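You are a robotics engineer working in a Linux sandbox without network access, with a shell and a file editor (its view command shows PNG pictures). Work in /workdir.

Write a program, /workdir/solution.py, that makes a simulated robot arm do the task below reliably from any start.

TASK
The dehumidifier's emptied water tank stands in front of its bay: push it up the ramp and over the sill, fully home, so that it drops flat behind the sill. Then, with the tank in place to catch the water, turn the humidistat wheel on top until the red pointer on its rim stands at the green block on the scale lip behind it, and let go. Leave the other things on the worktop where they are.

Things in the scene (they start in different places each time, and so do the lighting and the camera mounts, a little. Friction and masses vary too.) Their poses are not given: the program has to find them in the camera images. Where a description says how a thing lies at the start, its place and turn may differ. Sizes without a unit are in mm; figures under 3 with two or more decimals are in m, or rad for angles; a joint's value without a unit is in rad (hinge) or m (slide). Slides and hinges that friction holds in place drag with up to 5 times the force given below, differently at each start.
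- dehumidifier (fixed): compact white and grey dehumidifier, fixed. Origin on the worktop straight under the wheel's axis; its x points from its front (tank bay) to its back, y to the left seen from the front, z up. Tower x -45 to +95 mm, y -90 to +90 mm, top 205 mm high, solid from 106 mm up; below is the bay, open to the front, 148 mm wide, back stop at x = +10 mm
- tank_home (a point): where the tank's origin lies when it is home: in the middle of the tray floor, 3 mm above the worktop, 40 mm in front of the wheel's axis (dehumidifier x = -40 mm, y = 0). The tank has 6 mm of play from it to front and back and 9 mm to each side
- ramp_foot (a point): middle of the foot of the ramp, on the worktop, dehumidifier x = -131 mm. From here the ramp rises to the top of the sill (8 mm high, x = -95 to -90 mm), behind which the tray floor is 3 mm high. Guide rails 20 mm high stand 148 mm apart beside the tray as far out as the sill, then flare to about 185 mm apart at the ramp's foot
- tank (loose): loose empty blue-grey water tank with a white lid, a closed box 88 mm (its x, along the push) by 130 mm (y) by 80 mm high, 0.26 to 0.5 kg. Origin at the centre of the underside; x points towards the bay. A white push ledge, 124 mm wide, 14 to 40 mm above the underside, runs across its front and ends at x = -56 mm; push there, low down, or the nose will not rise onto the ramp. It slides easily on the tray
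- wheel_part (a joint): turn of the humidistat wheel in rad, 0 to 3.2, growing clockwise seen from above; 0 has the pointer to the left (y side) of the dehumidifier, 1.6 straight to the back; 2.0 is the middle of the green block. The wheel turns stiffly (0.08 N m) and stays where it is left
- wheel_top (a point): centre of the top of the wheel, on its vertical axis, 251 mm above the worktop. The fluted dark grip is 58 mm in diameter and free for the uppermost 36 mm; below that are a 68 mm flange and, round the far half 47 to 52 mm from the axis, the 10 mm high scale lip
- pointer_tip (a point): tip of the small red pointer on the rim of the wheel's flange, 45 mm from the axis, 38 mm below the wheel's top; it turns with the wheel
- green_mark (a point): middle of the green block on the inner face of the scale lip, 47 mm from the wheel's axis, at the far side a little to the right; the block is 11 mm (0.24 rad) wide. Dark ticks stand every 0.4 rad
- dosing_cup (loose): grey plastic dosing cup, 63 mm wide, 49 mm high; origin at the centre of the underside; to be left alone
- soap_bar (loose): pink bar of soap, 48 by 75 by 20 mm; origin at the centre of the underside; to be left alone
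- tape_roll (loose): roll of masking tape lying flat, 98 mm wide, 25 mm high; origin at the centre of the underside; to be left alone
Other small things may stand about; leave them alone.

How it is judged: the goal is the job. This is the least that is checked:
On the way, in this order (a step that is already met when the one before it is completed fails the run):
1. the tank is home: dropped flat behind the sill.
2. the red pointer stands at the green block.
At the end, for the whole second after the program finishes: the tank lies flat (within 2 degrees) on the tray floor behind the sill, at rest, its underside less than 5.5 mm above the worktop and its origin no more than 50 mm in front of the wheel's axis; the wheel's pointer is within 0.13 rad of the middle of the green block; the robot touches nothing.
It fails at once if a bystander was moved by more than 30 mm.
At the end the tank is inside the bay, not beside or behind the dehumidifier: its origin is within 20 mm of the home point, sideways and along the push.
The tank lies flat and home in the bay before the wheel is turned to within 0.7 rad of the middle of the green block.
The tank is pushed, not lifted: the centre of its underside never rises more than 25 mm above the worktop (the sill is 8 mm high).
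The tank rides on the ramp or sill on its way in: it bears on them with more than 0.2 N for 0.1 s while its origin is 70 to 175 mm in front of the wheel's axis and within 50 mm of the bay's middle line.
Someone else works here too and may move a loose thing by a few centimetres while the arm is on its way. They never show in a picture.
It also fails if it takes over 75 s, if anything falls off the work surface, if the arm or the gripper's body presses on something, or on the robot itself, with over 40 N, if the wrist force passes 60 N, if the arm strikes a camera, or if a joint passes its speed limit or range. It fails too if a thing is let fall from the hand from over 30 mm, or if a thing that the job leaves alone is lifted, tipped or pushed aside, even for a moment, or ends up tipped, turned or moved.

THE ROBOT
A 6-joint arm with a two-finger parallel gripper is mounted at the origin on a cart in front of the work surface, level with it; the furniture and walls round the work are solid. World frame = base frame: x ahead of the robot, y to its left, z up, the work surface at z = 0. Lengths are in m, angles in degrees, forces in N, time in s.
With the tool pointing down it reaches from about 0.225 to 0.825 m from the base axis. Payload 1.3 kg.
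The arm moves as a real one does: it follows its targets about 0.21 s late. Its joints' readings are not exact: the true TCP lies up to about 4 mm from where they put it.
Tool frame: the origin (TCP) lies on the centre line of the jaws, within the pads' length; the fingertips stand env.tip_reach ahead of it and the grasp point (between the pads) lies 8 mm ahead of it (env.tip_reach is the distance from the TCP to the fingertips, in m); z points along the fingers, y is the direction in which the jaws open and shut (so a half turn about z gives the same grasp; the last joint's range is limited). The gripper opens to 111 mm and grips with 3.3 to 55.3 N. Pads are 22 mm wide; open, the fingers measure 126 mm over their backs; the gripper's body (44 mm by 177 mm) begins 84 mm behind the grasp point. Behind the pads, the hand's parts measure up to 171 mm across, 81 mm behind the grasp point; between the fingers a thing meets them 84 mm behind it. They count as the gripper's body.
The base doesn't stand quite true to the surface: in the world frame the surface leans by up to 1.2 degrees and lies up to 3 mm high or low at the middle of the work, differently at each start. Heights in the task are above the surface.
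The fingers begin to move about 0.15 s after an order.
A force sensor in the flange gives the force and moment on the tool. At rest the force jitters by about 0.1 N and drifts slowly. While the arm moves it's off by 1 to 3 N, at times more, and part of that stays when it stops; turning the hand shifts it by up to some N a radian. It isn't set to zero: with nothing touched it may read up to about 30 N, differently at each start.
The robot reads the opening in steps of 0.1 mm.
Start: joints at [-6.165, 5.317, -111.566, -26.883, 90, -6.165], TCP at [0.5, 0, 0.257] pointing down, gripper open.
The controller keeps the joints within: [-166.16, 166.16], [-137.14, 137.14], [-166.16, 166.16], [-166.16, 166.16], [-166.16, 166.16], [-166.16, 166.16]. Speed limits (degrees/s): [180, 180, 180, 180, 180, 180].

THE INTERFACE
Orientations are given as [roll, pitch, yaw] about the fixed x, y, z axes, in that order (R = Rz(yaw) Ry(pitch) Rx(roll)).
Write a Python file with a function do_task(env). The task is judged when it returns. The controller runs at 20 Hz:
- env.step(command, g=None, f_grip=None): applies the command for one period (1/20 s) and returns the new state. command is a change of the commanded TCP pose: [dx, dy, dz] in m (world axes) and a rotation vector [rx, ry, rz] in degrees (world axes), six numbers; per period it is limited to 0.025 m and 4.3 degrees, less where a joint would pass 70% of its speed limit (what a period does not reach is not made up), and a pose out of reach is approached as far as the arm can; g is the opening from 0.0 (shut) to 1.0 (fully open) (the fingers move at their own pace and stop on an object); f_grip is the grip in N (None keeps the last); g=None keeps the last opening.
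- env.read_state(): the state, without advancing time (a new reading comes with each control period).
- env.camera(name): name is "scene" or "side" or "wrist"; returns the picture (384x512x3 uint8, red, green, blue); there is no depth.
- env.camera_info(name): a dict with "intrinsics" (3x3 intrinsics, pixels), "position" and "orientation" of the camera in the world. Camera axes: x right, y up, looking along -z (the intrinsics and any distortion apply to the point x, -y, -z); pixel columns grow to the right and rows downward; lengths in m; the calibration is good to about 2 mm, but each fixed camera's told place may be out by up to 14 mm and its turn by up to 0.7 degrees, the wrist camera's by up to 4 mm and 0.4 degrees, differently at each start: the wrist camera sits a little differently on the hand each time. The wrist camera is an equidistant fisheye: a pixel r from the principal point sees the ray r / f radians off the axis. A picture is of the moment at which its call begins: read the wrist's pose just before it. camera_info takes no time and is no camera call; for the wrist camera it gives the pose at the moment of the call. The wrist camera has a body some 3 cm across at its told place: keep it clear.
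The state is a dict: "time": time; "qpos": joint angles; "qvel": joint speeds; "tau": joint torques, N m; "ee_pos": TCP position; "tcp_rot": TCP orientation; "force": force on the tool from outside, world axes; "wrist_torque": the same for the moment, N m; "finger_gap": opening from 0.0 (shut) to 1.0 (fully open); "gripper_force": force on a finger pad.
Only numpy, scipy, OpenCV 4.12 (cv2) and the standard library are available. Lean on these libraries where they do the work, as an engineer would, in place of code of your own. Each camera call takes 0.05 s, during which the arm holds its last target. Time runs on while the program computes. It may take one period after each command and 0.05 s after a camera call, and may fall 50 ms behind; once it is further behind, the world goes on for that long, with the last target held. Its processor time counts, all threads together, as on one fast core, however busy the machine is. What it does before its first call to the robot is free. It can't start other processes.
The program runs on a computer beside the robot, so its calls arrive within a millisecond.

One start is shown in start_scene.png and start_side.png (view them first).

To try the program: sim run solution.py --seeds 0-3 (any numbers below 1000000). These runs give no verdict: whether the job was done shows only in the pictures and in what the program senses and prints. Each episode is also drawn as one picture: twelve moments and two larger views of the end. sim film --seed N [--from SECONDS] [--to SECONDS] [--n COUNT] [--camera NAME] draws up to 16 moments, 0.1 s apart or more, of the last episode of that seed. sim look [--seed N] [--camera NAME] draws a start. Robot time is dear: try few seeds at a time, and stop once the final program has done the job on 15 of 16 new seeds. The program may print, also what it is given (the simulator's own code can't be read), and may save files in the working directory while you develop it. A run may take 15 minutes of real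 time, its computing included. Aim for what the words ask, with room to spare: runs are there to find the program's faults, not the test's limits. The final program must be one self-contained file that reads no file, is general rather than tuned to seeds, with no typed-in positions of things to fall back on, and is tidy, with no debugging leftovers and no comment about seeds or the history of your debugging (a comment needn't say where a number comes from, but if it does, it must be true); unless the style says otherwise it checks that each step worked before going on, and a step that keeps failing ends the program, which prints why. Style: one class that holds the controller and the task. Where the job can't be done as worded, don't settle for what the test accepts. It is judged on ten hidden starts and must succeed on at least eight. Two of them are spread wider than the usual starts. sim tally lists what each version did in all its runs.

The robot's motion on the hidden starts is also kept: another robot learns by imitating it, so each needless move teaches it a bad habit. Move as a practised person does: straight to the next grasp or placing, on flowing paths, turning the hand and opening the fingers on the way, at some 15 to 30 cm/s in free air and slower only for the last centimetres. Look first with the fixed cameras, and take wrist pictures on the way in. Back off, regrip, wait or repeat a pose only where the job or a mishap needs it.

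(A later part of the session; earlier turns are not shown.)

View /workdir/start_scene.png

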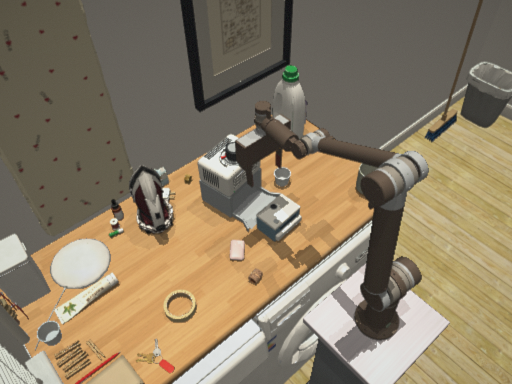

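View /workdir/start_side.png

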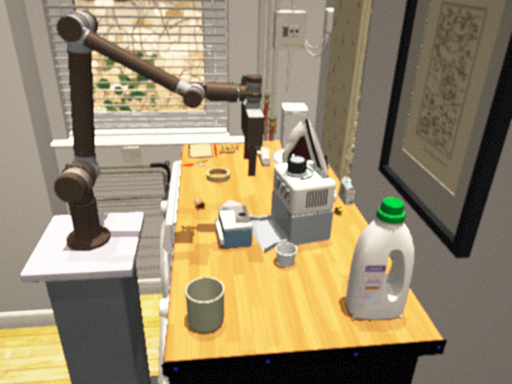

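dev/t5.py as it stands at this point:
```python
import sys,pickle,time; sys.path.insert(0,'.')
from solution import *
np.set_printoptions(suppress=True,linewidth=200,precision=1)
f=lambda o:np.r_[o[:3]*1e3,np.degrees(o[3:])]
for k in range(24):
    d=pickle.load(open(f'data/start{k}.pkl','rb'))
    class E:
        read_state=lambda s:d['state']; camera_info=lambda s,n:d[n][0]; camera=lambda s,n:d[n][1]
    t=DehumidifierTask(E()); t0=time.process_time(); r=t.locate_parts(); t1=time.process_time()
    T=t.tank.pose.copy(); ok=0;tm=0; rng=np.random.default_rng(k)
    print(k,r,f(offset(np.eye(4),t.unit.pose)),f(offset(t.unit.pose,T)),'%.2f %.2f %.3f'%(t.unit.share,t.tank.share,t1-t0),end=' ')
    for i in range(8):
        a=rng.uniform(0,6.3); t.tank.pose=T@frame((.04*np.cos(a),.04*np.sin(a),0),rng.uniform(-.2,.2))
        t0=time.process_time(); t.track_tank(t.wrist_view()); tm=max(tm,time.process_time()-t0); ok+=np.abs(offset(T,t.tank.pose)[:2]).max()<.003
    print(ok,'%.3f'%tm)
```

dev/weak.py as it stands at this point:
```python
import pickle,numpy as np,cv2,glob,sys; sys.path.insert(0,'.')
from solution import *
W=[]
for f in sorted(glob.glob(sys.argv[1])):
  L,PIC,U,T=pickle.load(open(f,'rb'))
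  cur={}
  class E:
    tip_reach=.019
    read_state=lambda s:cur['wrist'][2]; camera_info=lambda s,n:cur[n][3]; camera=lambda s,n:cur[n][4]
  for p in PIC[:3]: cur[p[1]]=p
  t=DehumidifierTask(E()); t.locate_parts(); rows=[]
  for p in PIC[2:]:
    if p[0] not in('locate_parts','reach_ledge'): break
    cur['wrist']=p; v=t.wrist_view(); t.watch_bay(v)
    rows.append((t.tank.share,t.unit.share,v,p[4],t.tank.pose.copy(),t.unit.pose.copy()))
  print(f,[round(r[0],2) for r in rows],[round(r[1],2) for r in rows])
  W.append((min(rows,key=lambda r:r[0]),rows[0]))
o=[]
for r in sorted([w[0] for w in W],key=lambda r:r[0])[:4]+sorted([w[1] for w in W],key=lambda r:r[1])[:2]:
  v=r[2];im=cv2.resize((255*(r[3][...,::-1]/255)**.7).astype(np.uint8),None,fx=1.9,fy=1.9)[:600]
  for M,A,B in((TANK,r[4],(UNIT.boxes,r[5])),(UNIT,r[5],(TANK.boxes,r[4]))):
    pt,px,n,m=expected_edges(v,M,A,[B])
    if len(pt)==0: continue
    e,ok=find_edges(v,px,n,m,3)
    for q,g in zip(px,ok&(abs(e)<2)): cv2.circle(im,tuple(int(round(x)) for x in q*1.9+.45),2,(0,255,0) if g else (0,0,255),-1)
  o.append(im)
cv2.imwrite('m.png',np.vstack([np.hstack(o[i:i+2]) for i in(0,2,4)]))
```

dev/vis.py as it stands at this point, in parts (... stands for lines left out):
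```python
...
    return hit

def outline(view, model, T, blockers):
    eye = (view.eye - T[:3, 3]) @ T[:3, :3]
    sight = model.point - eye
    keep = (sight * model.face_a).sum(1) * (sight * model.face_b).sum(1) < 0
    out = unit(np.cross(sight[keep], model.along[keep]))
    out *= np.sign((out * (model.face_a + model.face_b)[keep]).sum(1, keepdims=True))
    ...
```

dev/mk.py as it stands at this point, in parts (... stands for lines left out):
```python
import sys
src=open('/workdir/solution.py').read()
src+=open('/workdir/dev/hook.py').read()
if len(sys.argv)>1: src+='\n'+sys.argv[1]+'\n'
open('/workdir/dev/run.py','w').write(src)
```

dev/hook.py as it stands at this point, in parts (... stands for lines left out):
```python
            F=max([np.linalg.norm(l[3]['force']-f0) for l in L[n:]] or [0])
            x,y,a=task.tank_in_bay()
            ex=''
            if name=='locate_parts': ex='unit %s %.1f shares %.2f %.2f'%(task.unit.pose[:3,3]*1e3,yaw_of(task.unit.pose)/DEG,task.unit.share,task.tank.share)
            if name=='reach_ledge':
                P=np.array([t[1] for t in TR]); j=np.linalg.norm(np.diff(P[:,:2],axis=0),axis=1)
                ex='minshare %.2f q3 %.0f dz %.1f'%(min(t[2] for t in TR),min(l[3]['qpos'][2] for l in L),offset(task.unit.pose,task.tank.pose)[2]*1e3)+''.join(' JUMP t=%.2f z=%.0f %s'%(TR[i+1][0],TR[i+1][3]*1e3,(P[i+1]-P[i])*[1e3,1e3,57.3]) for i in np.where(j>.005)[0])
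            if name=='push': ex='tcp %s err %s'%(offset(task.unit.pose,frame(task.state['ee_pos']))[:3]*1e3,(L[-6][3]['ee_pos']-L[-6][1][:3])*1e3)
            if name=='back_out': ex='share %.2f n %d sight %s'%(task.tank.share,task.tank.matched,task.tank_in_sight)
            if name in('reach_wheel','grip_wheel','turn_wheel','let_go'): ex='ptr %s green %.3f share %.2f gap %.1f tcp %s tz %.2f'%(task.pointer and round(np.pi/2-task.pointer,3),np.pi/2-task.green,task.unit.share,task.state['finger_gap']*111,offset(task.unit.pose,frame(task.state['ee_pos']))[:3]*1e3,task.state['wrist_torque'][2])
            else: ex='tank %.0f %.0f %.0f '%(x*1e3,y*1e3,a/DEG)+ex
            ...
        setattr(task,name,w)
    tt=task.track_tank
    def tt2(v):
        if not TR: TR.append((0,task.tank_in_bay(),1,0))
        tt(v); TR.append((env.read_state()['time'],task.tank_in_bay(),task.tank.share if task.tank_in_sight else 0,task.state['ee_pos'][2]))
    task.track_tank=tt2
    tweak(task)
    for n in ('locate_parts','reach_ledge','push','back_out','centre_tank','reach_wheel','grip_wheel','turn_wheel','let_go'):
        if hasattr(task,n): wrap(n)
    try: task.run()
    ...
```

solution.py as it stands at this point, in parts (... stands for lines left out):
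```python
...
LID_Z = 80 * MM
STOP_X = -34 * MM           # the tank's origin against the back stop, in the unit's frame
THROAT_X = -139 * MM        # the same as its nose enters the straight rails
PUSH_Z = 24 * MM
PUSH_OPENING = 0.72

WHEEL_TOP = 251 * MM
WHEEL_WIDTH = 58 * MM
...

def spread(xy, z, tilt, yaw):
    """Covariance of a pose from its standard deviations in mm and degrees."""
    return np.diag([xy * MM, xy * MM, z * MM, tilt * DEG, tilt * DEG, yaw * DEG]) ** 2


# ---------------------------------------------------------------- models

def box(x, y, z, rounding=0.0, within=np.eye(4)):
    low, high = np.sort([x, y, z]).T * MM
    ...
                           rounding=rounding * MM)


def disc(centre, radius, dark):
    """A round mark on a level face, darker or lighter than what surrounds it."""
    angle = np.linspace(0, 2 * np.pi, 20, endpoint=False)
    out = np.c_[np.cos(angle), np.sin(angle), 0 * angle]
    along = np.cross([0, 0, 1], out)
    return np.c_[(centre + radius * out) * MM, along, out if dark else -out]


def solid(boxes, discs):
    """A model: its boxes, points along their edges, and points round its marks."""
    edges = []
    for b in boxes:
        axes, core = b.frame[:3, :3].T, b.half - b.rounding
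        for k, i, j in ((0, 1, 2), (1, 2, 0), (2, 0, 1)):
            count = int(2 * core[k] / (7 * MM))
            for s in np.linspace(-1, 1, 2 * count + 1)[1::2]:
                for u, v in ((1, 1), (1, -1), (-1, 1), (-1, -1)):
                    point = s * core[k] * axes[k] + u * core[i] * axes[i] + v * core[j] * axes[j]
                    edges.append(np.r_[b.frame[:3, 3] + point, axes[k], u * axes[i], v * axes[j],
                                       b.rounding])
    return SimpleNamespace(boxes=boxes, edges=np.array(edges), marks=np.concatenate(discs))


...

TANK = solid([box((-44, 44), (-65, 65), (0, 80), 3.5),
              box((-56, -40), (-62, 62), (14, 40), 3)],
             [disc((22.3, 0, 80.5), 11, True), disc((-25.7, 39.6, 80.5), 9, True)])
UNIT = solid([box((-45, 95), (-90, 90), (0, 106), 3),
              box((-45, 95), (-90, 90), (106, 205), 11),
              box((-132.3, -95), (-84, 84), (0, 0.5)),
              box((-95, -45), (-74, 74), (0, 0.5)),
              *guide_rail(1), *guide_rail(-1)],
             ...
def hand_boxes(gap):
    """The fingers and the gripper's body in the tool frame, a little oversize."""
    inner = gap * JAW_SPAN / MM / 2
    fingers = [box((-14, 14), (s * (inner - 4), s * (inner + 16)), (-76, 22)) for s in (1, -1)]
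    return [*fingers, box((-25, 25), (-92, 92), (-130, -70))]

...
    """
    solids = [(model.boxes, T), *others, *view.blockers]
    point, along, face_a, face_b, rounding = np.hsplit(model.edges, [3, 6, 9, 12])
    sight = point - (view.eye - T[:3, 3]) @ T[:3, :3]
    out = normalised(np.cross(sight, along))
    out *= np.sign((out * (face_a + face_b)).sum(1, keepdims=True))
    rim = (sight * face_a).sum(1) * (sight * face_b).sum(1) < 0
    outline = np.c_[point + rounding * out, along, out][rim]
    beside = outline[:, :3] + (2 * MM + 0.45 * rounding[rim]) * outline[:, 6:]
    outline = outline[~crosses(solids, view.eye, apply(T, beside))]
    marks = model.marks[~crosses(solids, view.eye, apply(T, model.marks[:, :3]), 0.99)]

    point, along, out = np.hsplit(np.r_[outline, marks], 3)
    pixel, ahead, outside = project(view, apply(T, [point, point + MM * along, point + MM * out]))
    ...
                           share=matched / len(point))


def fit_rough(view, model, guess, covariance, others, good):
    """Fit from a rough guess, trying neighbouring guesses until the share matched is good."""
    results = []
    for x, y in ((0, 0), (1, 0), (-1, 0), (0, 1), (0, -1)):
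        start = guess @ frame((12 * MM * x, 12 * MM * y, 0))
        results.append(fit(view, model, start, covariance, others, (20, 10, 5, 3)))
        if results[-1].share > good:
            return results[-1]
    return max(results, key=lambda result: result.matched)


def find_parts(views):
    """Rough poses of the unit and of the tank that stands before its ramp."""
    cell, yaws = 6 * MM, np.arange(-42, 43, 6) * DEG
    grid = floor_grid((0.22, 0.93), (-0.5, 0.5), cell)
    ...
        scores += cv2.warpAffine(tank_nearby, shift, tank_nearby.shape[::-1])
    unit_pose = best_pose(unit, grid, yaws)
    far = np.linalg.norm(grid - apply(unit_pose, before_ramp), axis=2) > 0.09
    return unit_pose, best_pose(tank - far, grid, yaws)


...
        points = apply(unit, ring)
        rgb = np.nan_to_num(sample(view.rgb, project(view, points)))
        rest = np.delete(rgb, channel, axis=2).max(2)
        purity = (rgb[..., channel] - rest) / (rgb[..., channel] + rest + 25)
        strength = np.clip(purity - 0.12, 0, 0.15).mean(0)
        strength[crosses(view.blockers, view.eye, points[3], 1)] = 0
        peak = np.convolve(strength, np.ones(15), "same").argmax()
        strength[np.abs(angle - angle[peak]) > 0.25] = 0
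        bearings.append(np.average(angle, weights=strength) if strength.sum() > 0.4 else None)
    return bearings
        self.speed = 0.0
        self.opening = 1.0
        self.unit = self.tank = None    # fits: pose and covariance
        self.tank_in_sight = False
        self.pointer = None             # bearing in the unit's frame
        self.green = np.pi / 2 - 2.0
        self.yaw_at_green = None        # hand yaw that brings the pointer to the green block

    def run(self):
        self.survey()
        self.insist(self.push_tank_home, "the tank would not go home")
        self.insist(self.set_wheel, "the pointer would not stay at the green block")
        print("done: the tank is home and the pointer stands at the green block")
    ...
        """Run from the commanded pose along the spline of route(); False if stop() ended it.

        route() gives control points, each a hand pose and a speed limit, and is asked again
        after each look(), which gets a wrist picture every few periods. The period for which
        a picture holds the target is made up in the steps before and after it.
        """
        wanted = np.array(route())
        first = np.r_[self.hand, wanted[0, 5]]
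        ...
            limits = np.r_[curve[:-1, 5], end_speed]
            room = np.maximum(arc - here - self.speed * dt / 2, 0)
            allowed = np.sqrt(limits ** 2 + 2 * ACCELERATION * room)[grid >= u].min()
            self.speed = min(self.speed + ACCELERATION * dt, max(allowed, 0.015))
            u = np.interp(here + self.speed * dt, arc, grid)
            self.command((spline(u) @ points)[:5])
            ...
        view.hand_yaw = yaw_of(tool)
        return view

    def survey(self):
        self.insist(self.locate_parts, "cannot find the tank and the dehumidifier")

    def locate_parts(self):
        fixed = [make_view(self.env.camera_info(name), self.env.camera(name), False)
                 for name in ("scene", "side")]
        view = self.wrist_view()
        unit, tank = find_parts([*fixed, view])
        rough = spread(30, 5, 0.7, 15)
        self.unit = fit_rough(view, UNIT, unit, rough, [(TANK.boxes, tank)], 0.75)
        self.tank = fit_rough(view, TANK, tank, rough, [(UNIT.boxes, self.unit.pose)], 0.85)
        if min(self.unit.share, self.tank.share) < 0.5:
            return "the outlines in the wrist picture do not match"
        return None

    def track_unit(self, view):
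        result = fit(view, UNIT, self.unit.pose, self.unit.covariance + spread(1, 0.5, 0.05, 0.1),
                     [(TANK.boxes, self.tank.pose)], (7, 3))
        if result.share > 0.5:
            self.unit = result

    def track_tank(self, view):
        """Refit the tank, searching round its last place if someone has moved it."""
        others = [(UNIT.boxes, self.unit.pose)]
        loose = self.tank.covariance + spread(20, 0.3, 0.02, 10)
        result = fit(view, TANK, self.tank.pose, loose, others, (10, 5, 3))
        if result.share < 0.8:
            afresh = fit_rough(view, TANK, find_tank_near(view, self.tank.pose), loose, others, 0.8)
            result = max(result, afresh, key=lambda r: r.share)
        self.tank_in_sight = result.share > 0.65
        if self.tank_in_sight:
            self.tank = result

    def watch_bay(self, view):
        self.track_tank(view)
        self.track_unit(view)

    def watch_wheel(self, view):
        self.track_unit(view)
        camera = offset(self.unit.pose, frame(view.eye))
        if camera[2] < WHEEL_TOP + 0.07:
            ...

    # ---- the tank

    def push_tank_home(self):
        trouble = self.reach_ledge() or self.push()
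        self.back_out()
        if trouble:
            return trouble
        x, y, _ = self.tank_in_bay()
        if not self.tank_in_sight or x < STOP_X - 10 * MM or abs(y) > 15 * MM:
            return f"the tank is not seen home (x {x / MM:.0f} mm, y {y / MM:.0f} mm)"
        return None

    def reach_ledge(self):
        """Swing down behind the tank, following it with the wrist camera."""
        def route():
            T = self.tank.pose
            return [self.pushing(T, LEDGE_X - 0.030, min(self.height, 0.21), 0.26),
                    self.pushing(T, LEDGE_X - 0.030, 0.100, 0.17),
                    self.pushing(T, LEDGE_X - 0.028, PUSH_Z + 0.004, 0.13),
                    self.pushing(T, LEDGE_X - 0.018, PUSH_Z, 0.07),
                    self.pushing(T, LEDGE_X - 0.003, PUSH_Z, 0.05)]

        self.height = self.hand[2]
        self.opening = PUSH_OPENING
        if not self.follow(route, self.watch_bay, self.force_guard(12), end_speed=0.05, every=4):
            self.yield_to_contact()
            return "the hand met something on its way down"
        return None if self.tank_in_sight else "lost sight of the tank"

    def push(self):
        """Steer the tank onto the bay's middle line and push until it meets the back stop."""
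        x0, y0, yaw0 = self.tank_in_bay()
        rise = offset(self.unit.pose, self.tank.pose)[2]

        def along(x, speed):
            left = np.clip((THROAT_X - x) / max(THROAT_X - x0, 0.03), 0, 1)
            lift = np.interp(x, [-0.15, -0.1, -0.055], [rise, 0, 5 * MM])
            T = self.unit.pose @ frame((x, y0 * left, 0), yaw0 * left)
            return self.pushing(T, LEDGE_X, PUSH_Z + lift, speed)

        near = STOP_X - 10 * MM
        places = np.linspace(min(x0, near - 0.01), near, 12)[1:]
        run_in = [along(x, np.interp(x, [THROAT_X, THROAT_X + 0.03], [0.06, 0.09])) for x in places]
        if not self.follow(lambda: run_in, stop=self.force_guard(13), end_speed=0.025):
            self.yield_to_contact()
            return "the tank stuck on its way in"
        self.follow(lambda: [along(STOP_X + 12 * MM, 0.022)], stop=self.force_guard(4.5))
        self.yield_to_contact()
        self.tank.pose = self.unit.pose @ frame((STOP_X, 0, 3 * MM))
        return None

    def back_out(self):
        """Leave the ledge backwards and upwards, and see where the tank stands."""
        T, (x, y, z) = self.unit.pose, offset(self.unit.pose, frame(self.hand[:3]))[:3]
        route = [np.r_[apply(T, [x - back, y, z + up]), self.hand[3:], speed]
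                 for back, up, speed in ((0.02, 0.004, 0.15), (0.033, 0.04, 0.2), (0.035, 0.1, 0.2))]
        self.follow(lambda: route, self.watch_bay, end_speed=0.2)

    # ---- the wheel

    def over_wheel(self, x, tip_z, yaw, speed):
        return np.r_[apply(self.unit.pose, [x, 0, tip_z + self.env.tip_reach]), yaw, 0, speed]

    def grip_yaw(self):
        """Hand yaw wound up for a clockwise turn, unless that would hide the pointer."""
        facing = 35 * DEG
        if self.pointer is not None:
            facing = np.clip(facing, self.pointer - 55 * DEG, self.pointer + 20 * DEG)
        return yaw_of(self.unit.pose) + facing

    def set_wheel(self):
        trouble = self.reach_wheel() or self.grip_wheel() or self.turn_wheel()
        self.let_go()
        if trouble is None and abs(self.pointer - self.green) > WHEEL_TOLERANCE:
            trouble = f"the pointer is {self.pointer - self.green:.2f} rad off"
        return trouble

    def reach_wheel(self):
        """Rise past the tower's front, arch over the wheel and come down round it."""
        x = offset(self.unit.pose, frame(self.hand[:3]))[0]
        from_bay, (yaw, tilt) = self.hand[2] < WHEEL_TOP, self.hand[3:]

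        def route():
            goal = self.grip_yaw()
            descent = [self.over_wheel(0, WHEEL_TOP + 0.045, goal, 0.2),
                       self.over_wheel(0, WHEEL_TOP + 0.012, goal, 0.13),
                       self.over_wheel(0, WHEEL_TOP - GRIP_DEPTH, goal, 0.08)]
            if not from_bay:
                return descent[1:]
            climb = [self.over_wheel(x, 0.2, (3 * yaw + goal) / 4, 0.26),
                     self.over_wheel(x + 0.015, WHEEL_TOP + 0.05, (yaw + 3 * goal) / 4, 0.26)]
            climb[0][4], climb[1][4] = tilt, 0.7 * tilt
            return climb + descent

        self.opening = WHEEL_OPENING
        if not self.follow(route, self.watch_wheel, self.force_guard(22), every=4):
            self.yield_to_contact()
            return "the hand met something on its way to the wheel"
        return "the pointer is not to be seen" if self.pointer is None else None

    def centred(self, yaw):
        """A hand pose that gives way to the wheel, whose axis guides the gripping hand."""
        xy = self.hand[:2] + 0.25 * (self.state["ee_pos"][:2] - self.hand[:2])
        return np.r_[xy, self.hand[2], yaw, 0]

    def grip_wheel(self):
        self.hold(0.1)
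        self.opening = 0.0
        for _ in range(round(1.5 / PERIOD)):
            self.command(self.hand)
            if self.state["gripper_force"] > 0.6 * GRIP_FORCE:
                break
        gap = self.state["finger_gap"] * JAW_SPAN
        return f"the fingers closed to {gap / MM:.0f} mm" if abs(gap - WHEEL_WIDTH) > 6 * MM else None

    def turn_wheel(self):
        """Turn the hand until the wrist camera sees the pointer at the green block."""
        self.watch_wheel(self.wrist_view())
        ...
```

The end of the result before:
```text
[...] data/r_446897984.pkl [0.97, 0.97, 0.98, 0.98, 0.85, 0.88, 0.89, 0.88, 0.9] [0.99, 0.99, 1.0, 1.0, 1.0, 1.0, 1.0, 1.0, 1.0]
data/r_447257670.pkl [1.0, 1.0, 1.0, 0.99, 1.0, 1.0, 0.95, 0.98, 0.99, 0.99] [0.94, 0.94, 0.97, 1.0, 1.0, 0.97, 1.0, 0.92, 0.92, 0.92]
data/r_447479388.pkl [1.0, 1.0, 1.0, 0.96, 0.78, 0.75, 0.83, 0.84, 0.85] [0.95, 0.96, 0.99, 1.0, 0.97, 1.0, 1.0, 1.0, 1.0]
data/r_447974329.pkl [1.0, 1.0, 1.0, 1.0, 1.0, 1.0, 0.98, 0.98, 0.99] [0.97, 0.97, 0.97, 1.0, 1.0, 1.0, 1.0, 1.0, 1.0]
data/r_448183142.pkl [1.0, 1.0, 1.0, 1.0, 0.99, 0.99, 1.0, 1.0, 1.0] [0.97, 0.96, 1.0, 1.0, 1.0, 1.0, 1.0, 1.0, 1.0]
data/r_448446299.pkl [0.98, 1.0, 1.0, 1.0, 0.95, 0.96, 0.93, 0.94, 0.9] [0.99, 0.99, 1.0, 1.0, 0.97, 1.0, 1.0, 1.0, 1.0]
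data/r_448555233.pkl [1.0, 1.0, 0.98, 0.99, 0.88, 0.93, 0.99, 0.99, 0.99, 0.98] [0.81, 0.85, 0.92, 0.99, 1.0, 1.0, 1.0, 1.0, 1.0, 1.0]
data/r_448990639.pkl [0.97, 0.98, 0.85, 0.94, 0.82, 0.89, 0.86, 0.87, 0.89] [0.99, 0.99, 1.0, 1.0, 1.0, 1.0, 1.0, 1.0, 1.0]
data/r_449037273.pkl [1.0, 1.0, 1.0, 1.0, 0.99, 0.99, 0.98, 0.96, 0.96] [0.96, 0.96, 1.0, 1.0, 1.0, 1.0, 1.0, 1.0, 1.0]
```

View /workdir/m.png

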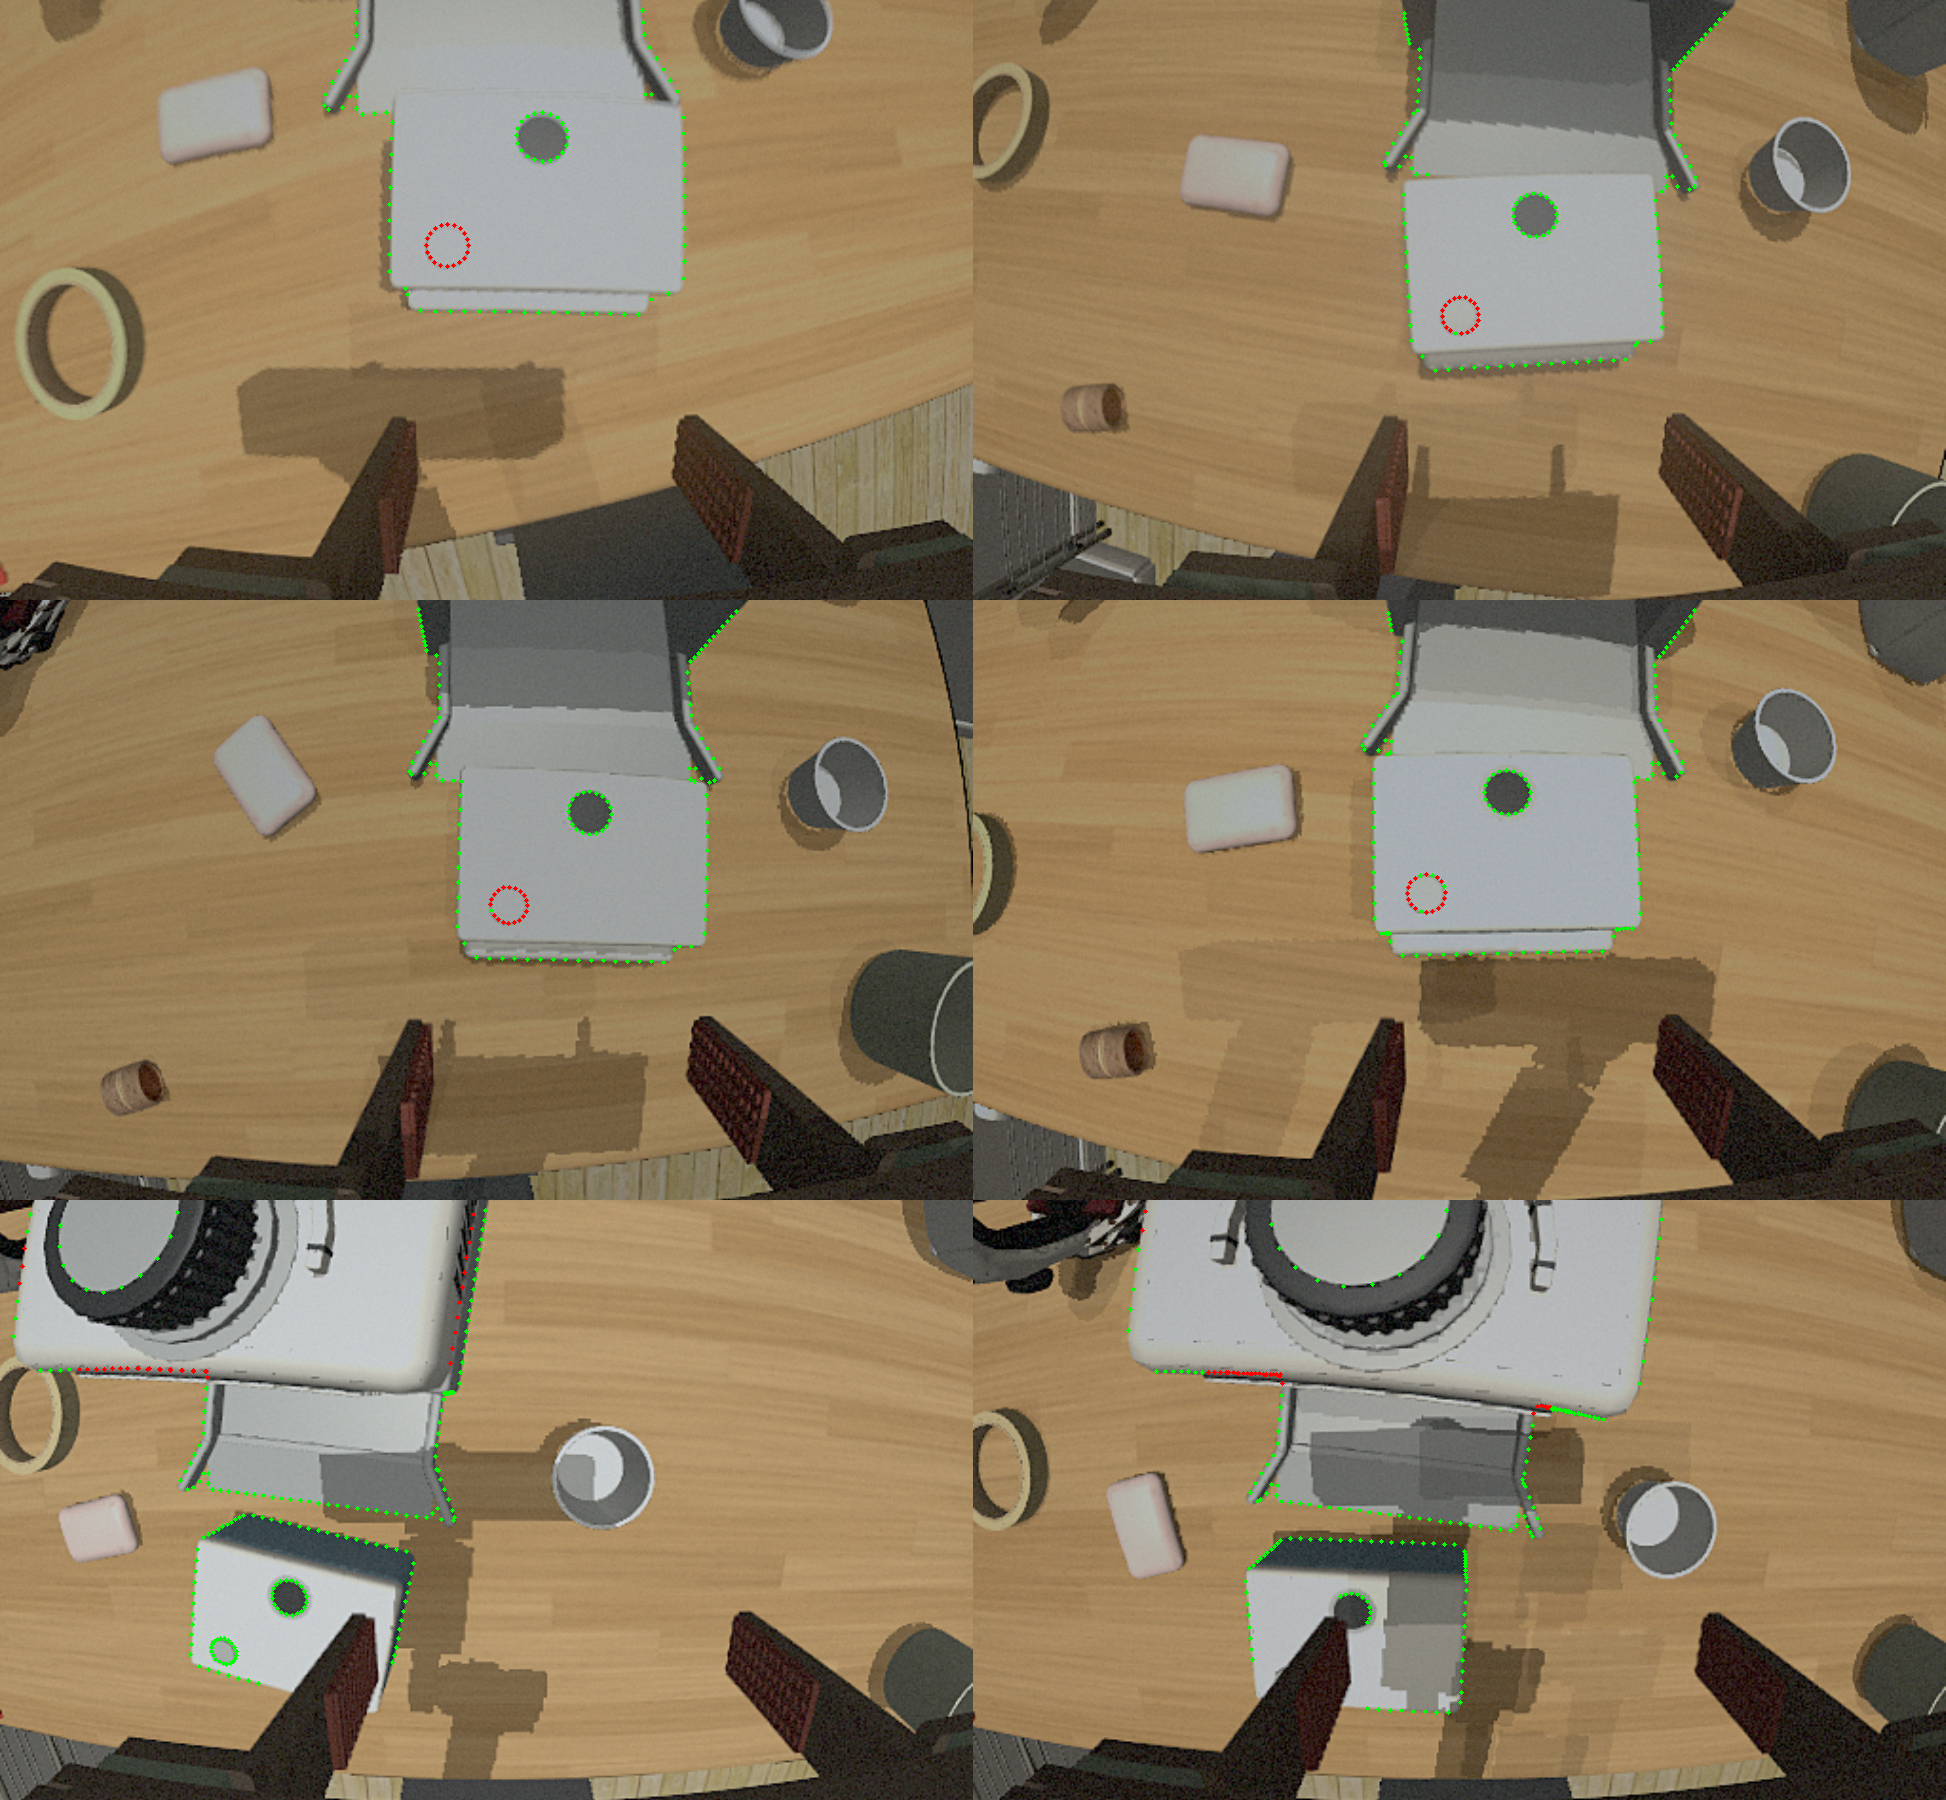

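```bash
cd /workdir; python3 - <<'E'
s=open('solution.py').read()
def rep(a,b):
    global s
    assert s.count(a)==1,a
    s=s.replace(a,b)
def between(a,b,new):
    global s
    i=s.index(a); j=s.index(b,i); s=s[:i]+new+s[j:]
between('def disc(','def solid(','''def disc(centre, radius, dark):
    """A round mark on a level face: rows of point, tangent, brighter side and face normal."""
    angle = np.linspace(0, 2 * np.pi, 20, endpoint=False)
    out = np.c_[np.cos(angle), np.sin(angle), 0 * angle]
    up = np.broadcast_to([0, 0, 1], out.shape)
    return np.c_[(centre + radius * out) * MM, np.cross(up, out), out if dark else -out, up]


def seam(x, z, brighter):
    """A level border between light and dark on a face that looks along -x."""
    return np.array([[x * MM, y * MM, z * MM, 0, 1, 0, 0, 0, brighter, -1, 0, 0]
                     for y in np.linspace(-55, 55, 10)])


''')
rep('def solid(boxes, discs):','def solid(boxes, marks):')
rep('points round its marks','points along its marks')
rep('np.concatenate(discs)','np.concatenate(marks)')
rep('disc((-25.7, 39.6, 80.5), 9, True)]','seam(-44.5, 73, 1), seam(-44.5, 41, -1)]')
rep('''              box((-132.3''','''              box((-47.5, -45), (-65, 65), (122, 182)),
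              box((-132.3''')
rep('''    sight = point - (view.eye - T[:3, 3]) @ T[:3, :3]
''','''    eye = (view.eye - T[:3, 3]) @ T[:3, :3]
    sight = point - eye
''')
rep('''    marks = model.marks[~crosses(solids, view.eye, apply(T, model.marks[:, :3]), 0.99)]
''','''    facing = (normalised(eye - model.marks[:, :3]) * model.marks[:, 9:]).sum(1) > 0.17
    marks = model.marks[facing, :9]
    marks = marks[~crosses(solids, view.eye, apply(T, marks[:, :3]), 0.99)]
''')
rep("box((-14, 14), (s * (inner - 4), s * (inner + 16)), (-76, 22))","box((-15, 15), (s * (inner - 5), s * (inner + 16)), (-76, 23))")
rep('''        purity = (rgb[..., channel] - rest) / (rgb[..., channel] + rest + 25)
        strength = np.clip(purity - 0.12, 0, 0.15).mean(0)
        strength[crosses(view.blockers, view.eye, points[3], 1)] = 0
        peak = np.convolve(strength, np.ones(15), "same").argmax()
''','''        excess = rgb[..., channel] - rest
        strength = np.clip(excess / (rgb[..., channel] + rest + 25) - 0.12, 0, 0.15).mean(0)
        strength[crosses(view.blockers, view.eye, points[3], 1)] = 0
        peak = np.convolve(strength * excess.mean(0), np.ones(15), "same").argmax()
''')
rep('''"""Rough poses of the unit and of the tank that stands before its ramp."""''','''"""Rough poses of the unit and of the tank before its ramp, and their joint score (0 to 2)."""''')
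rep("return unit_pose, best_pose(tank - far, grid, yaws)","return unit_pose, best_pose(tank - far, grid, yaws), unit.max()")
rep('''PUSH_Z = 24 * MM
PUSH_OPENING = 0.72
''','''WAITING_X = -195 * MM       # the same where it stands clear of the ramp
PUSH_Z = 24 * MM
MAX_SLANT = 0.6             # sideways travel per forward travel that two fingers can push
LID_PRESS = 10.0
''')
rep('''        self.tank_in_sight = False
''','''        self.tank_in_sight = False
        self.unit_found = False         # its outline has matched in a wrist picture
''')
rep("        self.survey()\n",'''        self.insist(self.locate_parts, "cannot find the tank and the dehumidifier")\n''')
between('    def survey(self)','    def watch_bay','''    def locate_parts(self):
        fixed = [make_view(self.env.camera_info(name), self.env.camera(name), False)
                 for name in ("scene", "side")]
        view = self.wrist_view()
        unit, tank, score = find_parts([*fixed, view])
        if score < 0.6:
            return "nothing in the pictures has their shapes"
        self.unit = SimpleNamespace(pose=unit, covariance=ROUGH)
        self.tank = SimpleNamespace(pose=tank, covariance=ROUGH)
        self.watch_bay(view)
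        return None

    def track_unit(self, view):
        others = [(TANK.boxes, self.tank.pose)]
        if self.unit_found:
            result = fit(view, UNIT, self.unit.pose, self.unit.covariance + spread(1, 0.5, 0.05, 0.1),
                         others, (7, 3))
        else:
            result = fit_rough(view, UNIT, self.unit.pose, ROUGH, others)
        if result.share > 0.55 and (self.unit_found or result.matched >= 35):
            self.unit, self.unit_found = result, True

    def track_tank(self, view):
        """Refit the tank, searching round its last place if someone has moved it."""
        others = [(UNIT.boxes, self.unit.pose)]
        loose = self.tank.covariance + spread(20, 0.3, 0.02, 10)
        result = fit(view, TANK, self.tank.pose, loose, others, (12, 6, 3))
        if result.share < GOOD_SHARE:
            afresh = fit_rough(view, TANK, find_tank_near(view, self.tank.pose), loose, others)
            if afresh.matched > result.matched and afresh.share > result.share:
                result = afresh
        self.tank_in_sight = result.share > 0.6
        if self.tank_in_sight:
            self.tank = result

''')
rep("def fit_rough(view, model, guess, covariance, others, good):","def fit_rough(view, model, guess, covariance, others):")
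rep("results[-1].share > good","results[-1].share > GOOD_SHARE")
rep("TRIES = 3\n","TRIES = 3\nGOOD_SHARE = 0.8            # share of a model's visible edges that a right pose matches\n")
rep('''yaw * DEG]) ** 2
''','''yaw * DEG]) ** 2


ROUGH = spread(30, 5, 0.7, 15)
''')
rep('''            self.speed = min(self.speed + ACC''','''            shifting = np.linalg.norm(wanted[-1, :3] - points[-1, :3])
            allowed *= np.interp(shifting, [0.008, 0.02], [1, 0.2])
            self.speed = min(self.speed + ACC''')
rep('''        after each look(), which gets a wrist picture every few periods. The period for which
        a picture holds the target is made up in the steps before and after it.
''','''        after each look(), which gets a wrist picture every few periods. The hand slows while
        its goal shifts. The period for which a picture holds the target is made up in the
        steps before and after it.
''')
between('    def push_tank_home','    # ---- the wheel','''    def push_tank_home(self):
        trouble = self.reach_ledge()
        if trouble is None and self.out_of_line():
            trouble = self.line_up() or self.reach_ledge()
        if trouble is None and self.out_of_line():
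            trouble = "the tank is out of line with the bay"
        trouble = trouble or self.push()
        self.back_out()
        x, y, _ = self.tank_in_bay()
        if trouble is None and (x < STOP_X - 10 * MM or abs(y) > 15 * MM):
            trouble = f"the tank stands at x {x / MM:.0f} mm, y {y / MM:.0f} mm"
        return trouble

    def slant(self):
        """Sideways per forward travel that has the tank centred as it enters the straight rails."""
        x, y, _ = self.tank_in_bay()
        return abs(y) / max(THROAT_X - x, 0.03)

    def out_of_line(self):
        """Whether a slanting push could not steer the tank's nose in between the flared rails."""
        x, y, yaw = self.tank_in_bay()
        if x > THROAT_X - 10 * MM or not (self.unit_found and self.tank_in_sight):
            return False
        nose = apply(frame((x, y, 0), yaw), np.array([[44, 65, 0], [44, -65, 0]]) * MM)
        mouth = 89 * MM + self.slant() * np.maximum(-131 * MM - nose[:, 0], 0)
        return self.slant() > MAX_SLANT or abs(yaw) > 22 * DEG or (np.abs(nose[:, 1]) > mouth).any()

    def reach_ledge(self):
        """Swing down behind the tank, following it with the wrist camera.

        The fingers land close to the ledge and no wider apart than the steering needs,
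        so as to stay clear of whatever lies near. Ends early if the tank is out of line.
        """
        crest = np.clip(self.hand[2] + 0.02, 0.13, 0.21)

        def route():
            self.opening = np.interp(self.slant(), [0.3, 0.5], [0.55, 0.8])
            return [self.pushing(self.tank.pose, LEDGE_X - back, z, speed) for back, z, speed in
                    ((0.026, crest, 0.26), (0.028, 0.105, 0.18), (0.024, 0.048, 0.14),
                     (0.013, PUSH_Z + 0.002, 0.07), (0.002, PUSH_Z, 0.05))]

        bumped = self.force_guard(10)
        self.follow(route, self.watch_bay, lambda: bumped() or self.out_of_line(), 0.05, every=4)
        if bumped():
            self.yield_to_contact()
            return "the hand met something on its way down"
        return None if self.unit_found and self.tank_in_sight else "lost sight of the tank or the bay"

    def line_up(self):
        """Press the fingertips on the lid and slide the tank to the bay's middle line."""
        def on_lid(T, height, speed):
            return np.r_[apply(T, [0, 0, LID_Z + height + self.env.tip_reach]), yaw_of(T), 0, speed]

        clear = np.r_[self.hand, 0.18]
        clear[2] = max(clear[2], LID_Z + 0.07)
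        self.opening, self.speed = 0.75, 0.0
        if not self.follow(lambda: [clear, clear, on_lid(self.tank.pose, 0.05, 0.18),
                                    on_lid(self.tank.pose, 0.008, 0.06)],
                           self.watch_bay, self.force_guard(10), 0.025):
            self.yield_to_contact()
            return "the hand met something on its way to the lid"
        rest = self.state["force"][2]
        if self.follow(lambda: [on_lid(self.tank.pose, -0.012, 0.025)],
                       stop=lambda: self.state["force"][2] - rest > 3):
            return "the fingers did not feel the lid"
        self.yield_to_contact()
        start, overload = self.hand.copy(), self.force_guard(30)
        goal = self.unit.pose @ frame((min(self.tank_in_bay()[0], WAITING_X), 0, 0))
        slide = on_lid(goal, 0, 0)[:5] - on_lid(self.tank.pose, 0, 0)[:5]
        steps = 8 + int(np.linalg.norm(slide * METRIC) / 0.05 / PERIOD)
        for share in np.r_[[0] * 4, (1 - np.cos(np.linspace(0, np.pi, steps))) / 2, [1] * 4]:
            hand = start + share * slide
            hand[2] = self.hand[2] + 0.04 * MM * (self.state["force"][2] - rest - LID_PRESS)
            self.command(hand)
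            if overload():
                break
        self.tank.pose = goal
        lifted = np.r_[self.hand + [0, 0, 0.03, 0, 0], 0.12]
        self.follow(lambda: [lifted], end_speed=0.1)
        self.watch_bay(self.wrist_view())
        return None

    def push(self):
        """Steer the tank onto the bay's middle line and push until it meets the back stop."""
        x0, y0, yaw0 = self.tank_in_bay()
        rise = offset(self.unit.pose, self.tank.pose)[2] if x0 < THROAT_X else 0

        def along(x, speed):
            left = np.clip((THROAT_X - x) / max(THROAT_X - x0, 0.03), 0, 1)
            lift = np.interp(x, [-0.15, -0.1, -0.055], [rise, 0, 5 * MM])
            T = self.unit.pose @ frame((x, y0 * left, 0), yaw0 * left)
            return self.pushing(T, LEDGE_X, PUSH_Z + lift, speed)

        near = max(STOP_X - 10 * MM, x0)
        run_in = [along(x, np.interp(x, [THROAT_X, THROAT_X + 0.03], [0.06, 0.09]))
                  for x in np.linspace(x0, near, 12)[1:]]
        stuck = not self.follow(lambda: run_in, stop=self.force_guard(12), end_speed=0.025)
        inward, rest = self.unit.pose[:3, 0], self.state["force"].copy()
        if not stuck:
            self.follow(lambda: [along(STOP_X + 14 * MM, 0.022)],
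                        stop=lambda: (rest - self.state["force"]) @ inward > 4)
        self.yield_to_contact()
        x = STOP_X + (self.hand[:3] - along(STOP_X, 0)[:3]) @ inward
        self.tank.pose = self.unit.pose @ frame((min(x, STOP_X), 0, 3 * MM * (x > THROAT_X)))
        return "the tank stuck on its way in" if stuck else None

    def back_out(self):
        """Leave the ledge backwards and upwards, and see where the tank stands."""
        axes = self.unit.pose[:3, :3]
        route = [np.r_[self.hand[:3] + axes @ [-back, 0, up], self.hand[3:], speed]
                 for back, up, speed in ((0.02, 0.008, 0.15), (0.033, 0.045, 0.22), (0.035, 0.1, 0.24))]
        self.follow(lambda: route, self.watch_bay, end_speed=0.24)

''')
open('solution.py','w').write(s)
h=open('dev/hook.py').read()
h=h.replace("'centre_tank'","'line_up'").replace("task.unit.share,task.tank.share)","getattr(task.unit,'share',0),getattr(task.tank,'share',0))").replace("task.tank.share if task.tank_in_sight else 0","getattr(task.tank,'share',0) if task.tank_in_sight else 0")
h=h.replace("        if not TR: TR.append((0,task.tank_in_bay(),1,0))\n","").replace("P=np.array([t[1] for t in TR]);","P=np.array([t[1] for t in TR[1:]+TR[-1:]]);")
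h=h.replace("ex='share %.2f n %d sight %s'%(task.tank.share,task.tank.matched,task.tank_in_sight)","ex='shares %s n %d'%([round(t[2],2) for t in TR[-3:]],task.tank.matched)")
open('dev/hook.py','w').write(h)
E
python3 dev/t5.py; python3 dev/weak.py 'data/r_*.pkl'
```

```text
0 None [688.5 -25.6   3.6   0.6  -0.1 -12.9] [-190.1   10.9    0.1   -0.6    0.     3.6] 1.00 1.00 0.175 8 0.020
1 None [634.3 -59.7   1.   -0.3   0.3  10.9] [-196.1   -3.5   -3.1    0.4   -0.    -1.4] 0.90 1.00 0.168 8 0.021
2 None [ 642.5 -224.9   -3.4    0.2   -0.5    1.2] [-197.4   -0.9    1.1   -0.2    0.3   -4.7] 0.93 1.00 0.168 7 0.021
3 None [634.6 -13.2  -1.    0.6  -0.4 -11.2] [-193.2    5.7   -0.3   -0.6    0.4   -5.8] 0.95 1.00 0.167 8 0.020
4 None [687.1 -84.   -2.9   0.1  -0.2  -6.1] [-197.6   -5.    -0.5   -0.1    0.2   -6.3] 0.95 1.00 0.168 8 0.021
5 None [705.1 -71.   -1.3  -0.1   0.4 -10.8] [-191.7   -3.9   -0.7    0.    -0.4   -4.4] 1.00 0.97 0.166 8 0.021
6 None [ 656.2 -150.3    1.    -0.     0.4   -3.4] [-189.     2.9   -1.3    0.    -0.2   -2.5] 0.96 1.00 0.166 8 0.021
7 None [619.   54.2   2.9   0.7  -0.6  -7.4] [-196.    10.1   -0.1   -0.6    0.6    5.4] 0.91 1.00 0.167 8 0.022
8 None [657.8  53.1  -0.1  -0.1   0.3   6.5] [-190.5   -3.3   -2.4    0.    -0.1   -1.6] 0.98 1.00 0.173 8 0.023
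9 None [672.  -91.7   0.1  -0.1   0.3   6.6] [-191.7   12.4   -1.9    0.    -0.     5.4] 0.94 1.00 0.172 8 0.023
10 None [ 619.1 -187.3   -2.3    0.2    0.1   -9.2] [-193.3  -13.    -1.3   -0.2    0.     4.5] 0.97 1.00 0.172 8 0.021
11 None [633.1 119.2   4.2  -0.3  -1.   -8.5] [-196.4   -7.3   -1.     0.1    0.9   -5.4] 0.81 1.00 0.179 8 0.020
12 None [637.1   7.6   0.8   0.2   0.3  -6.7] [-198.4   12.9   -1.2   -0.2   -0.1   -6.6] 0.97 1.00 0.174 8 0.021
13 None [637.8 -53.2  -2.5  -0.4  -0.7 -12.5] [-197.4   13.1    0.7    0.2    0.8   -5.4] 0.98 1.00 0.168 8 0.021
14 None [646.5 -63.3   2.7  -0.2  -0.9   8.4] [-192.5    0.8   -1.1    0.2    0.7    2.8] 0.96 1.00 0.174 8 0.021
15 None [ 629.9 -177.    -1.4    0.1   -0.2   -4.1] [-197.1   -4.7   -0.2   -0.1    0.2    1.5] 0.94 1.00 0.168 8 0.019
16 None [668.6 -43.3   4.2  -0.2   0.2  -4.4] [-192.7  -13.7   -2.1    0.4   -0.1    4.4] 0.99 0.97 0.175 8 0.021
17 None [637.9  36.2  -0.1   0.9   0.  -12. ] [-193.4  -11.5   -1.1   -0.7    0.1   -1.9] 0.95 1.00 0.179 8 0.024
18 None [657.4  61.2   5.7   0.5  -1.  -11.2] [-189.4    1.6    0.5   -0.5    0.7    1.5] 0.96 1.00 0.172 8 0.021
19 None [632.2  21.4   2.   -0.3  -0.7   0.1] [-194.7  -12.7    0.3    0.3    0.5    6.6] 0.97 1.00 0.170 8 0.020
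20 None [677.2  97.6   3.2   0.1  -0.4 -11.8] [-196.3    7.1   -2.8    0.1    0.1    0.6] 0.81 1.00 0.167 8 0.021
21 None [643.6 -58.6   2.5  -0.4   0.6 -10.8] [-192.7   14.9   -3.     0.4   -0.3   -5.7] 0.99 1.00 0.170 8 0.020
22 None [690.3 -61.3  -1.8  -0.1   0.3   3.6] [-194.    14.4   -2.4    0.    -0.1    4.5] 0.99 1.00 0.168 8 0.020
23 None [635.2 -15.4   5.9  -0.4  -0.4 -10.5] [-193.    10.5   -1.4    0.3    0.4   -3.9] 0.96 1.00 0.167 8 0.021
data/r_436375376.pkl [1.0, 1.0, 1.0, 1.0, 1.0, 0.97, 1.0, 1.0, 0.97, 0.97, 1.0] [0.93, 0.94, 0.95, 0.99, 0.99, 1.0, 0.98, 1.0, 1.0, 1.0, 1.0]
data/r_436498164.pkl [1.0, 1.0, 1.0, 0.97, 1.0, 1.0, 1.0, 0.97, 1.0, 1.0] [0.9, 0.92, 0.98, 0.95, 1.0, 1.0, 1.0, 1.0, 1.0, 1.0]
data/r_436551520.pkl [1.0, 1.0, 1.0, 1.0, 1.0, 1.0, 1.0, 0.97, 0.96] [1.0, 1.0, 1.0, 1.0, 1.0, 1.0, 1.0, 1.0, 1.0]
data/r_437836427.pkl [1.0, 1.0, 1.0, 1.0, 1.0, 1.0, 0.97, 1.0, 1.0] [0.95, 0.96, 0.99, 1.0, 0.98, 1.0, 1.0, 1.0, 1.0]
data/r_443764147.pkl [1.0, 1.0, 1.0, 0.98, 1.0, 0.99, 0.97, 0.97, 1.0] [0.96, 0.97, 0.99, 1.0, 1.0, 1.0, 1.0, 0.92, 0.92]
data/r_443820096.pkl [0.97, 0.93, 1.0, 1.0, 0.99, 0.99, 0.99, 0.95, 0.99] [1.0, 1.0, 1.0, 1.0, 1.0, 1.0, 1.0, 1.0, 1.0]
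data/r_443821404.pkl [1.0, 1.0, 1.0, 1.0, 1.0, 1.0, 1.0, 1.0, 1.0] [0.95, 0.95, 0.99, 1.0, 0.98, 1.0, 1.0, 1.0, 1.0]
data/r_443935018.pkl [1.0, 1.0, 1.0, 1.0, 1.0, 1.0, 1.0, 1.0, 0.98, 0.98] [0.91, 0.91, 0.96, 1.0, 1.0, 1.0, 1.0, 1.0, 1.0, 1.0]
data/r_444798194.pkl [1.0, 1.0, 1.0, 1.0, 1.0, 1.0, 1.0, 1.0, 0.99, 1.0] [0.96, 0.96, 0.98, 1.0, 1.0, 0.98, 1.0, 1.0, 1.0, 1.0]
data/r_445266340.pkl [1.0, 1.0, 1.0, 1.0, 1.0, 1.0, 1.0, 1.0, 1.0] [0.98, 0.98, 0.99, 0.99, 1.0, 0.96, 1.0, 1.0, 1.0]
data/r_445537278.pkl [1.0, 1.0, 1.0, 1.0, 1.0, 0.99, 0.99, 0.98, 1.0] [0.98, 0.98, 1.0, 1.0, 1.0, 1.0, 1.0, 1.0, 1.0]
data/r_445668901.pkl [1.0, 1.0, 1.0, 0.9, 1.0, 1.0, 0.97, 0.99, 0.98] [0.94, 0.95, 0.96, 1.0, 1.0, 1.0, 1.0, 1.0, 1.0]
data/r_445788493.pkl [1.0, 1.0, 1.0, 1.0, 1.0, 1.0, 1.0, 0.99, 1.0, 1.0] [0.81, 0.81, 0.95, 0.99, 1.0, 1.0, 1.0, 1.0, 1.0, 1.0]
data/r_446304538.pkl [1.0, 1.0, 1.0, 1.0, 1.0, 1.0, 1.0, 1.0, 0.98] [0.97, 0.97, 1.0, 1.0, 0.98, 0.97, 0.85, 0.85, 0.85]
data/r_446454891.pkl [1.0, 1.0, 1.0, 0.96, 1.0, 1.0, 1.0, 0.99, 1.0] [0.96, 0.96, 0.98, 1.0, 0.98, 1.0, 1.0, 1.0, 1.0]
data/r_446897984.pkl [0.97, 0.97, 1.0, 1.0, 0.98, 1.0, 1.0, 0.99, 1.0] [0.99, 0.99, 1.0, 1.0, 1.0, 1.0, 1.0, 1.0, 1.0]
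data/r_447257670.pkl [1.0, 1.0, 1.0, 1.0, 1.0, 1.0, 0.99, 0.99, 1.0, 0.98] [0.94, 0.94, 0.97, 1.0, 1.0, 0.97, 0.95, 0.92, 0.92, 0.92]
data/r_447479388.pkl [1.0, 1.0, 1.0, 0.97, 1.0, 1.0, 1.0, 0.99, 1.0] [0.95, 0.96, 0.99, 1.0, 0.97, 1.0, 1.0, 1.0, 1.0]
data/r_447974329.pkl [1.0, 1.0, 1.0, 1.0, 1.0, 1.0, 0.97, 0.97, 1.0] [0.97, 0.97, 0.97, 1.0, 1.0, 1.0, 1.0, 1.0, 1.0]
data/r_448183142.pkl [1.0, 1.0, 1.0, 1.0, 1.0, 1.0, 1.0, 1.0, 1.0] [0.97, 0.96, 1.0, 1.0, 1.0, 1.0, 1.0, 1.0, 1.0]
data/r_448446299.pkl [1.0, 1.0, 1.0, 1.0, 1.0, 1.0, 0.99, 0.98, 0.98] [0.99, 0.99, 1.0, 1.0, 0.97, 1.0, 1.0, 1.0, 1.0]
data/r_448555233.pkl [1.0, 1.0, 0.98, 1.0, 1.0, 1.0, 0.99, 0.99, 0.99, 0.98] [0.81, 0.85, 0.92, 0.99, 1.0, 1.0, 1.0, 1.0, 1.0, 1.0]
data/r_448990639.pkl [0.98, 1.0, 0.97, 1.0, 1.0, 1.0, 0.99, 1.0, 0.99] [0.99, 0.99, 1.0, 1.0, 1.0, 1.0, 1.0, 1.0, 1.0]
data/r_449037273.pkl [1.0, 1.0, 1.0, 1.0, 1.0, 1.0, 0.99, 0.98, 0.98] [0.96, 0.96, 1.0, 1.0, 1.0, 1.0, 1.0, 1.0, 1.0]
```

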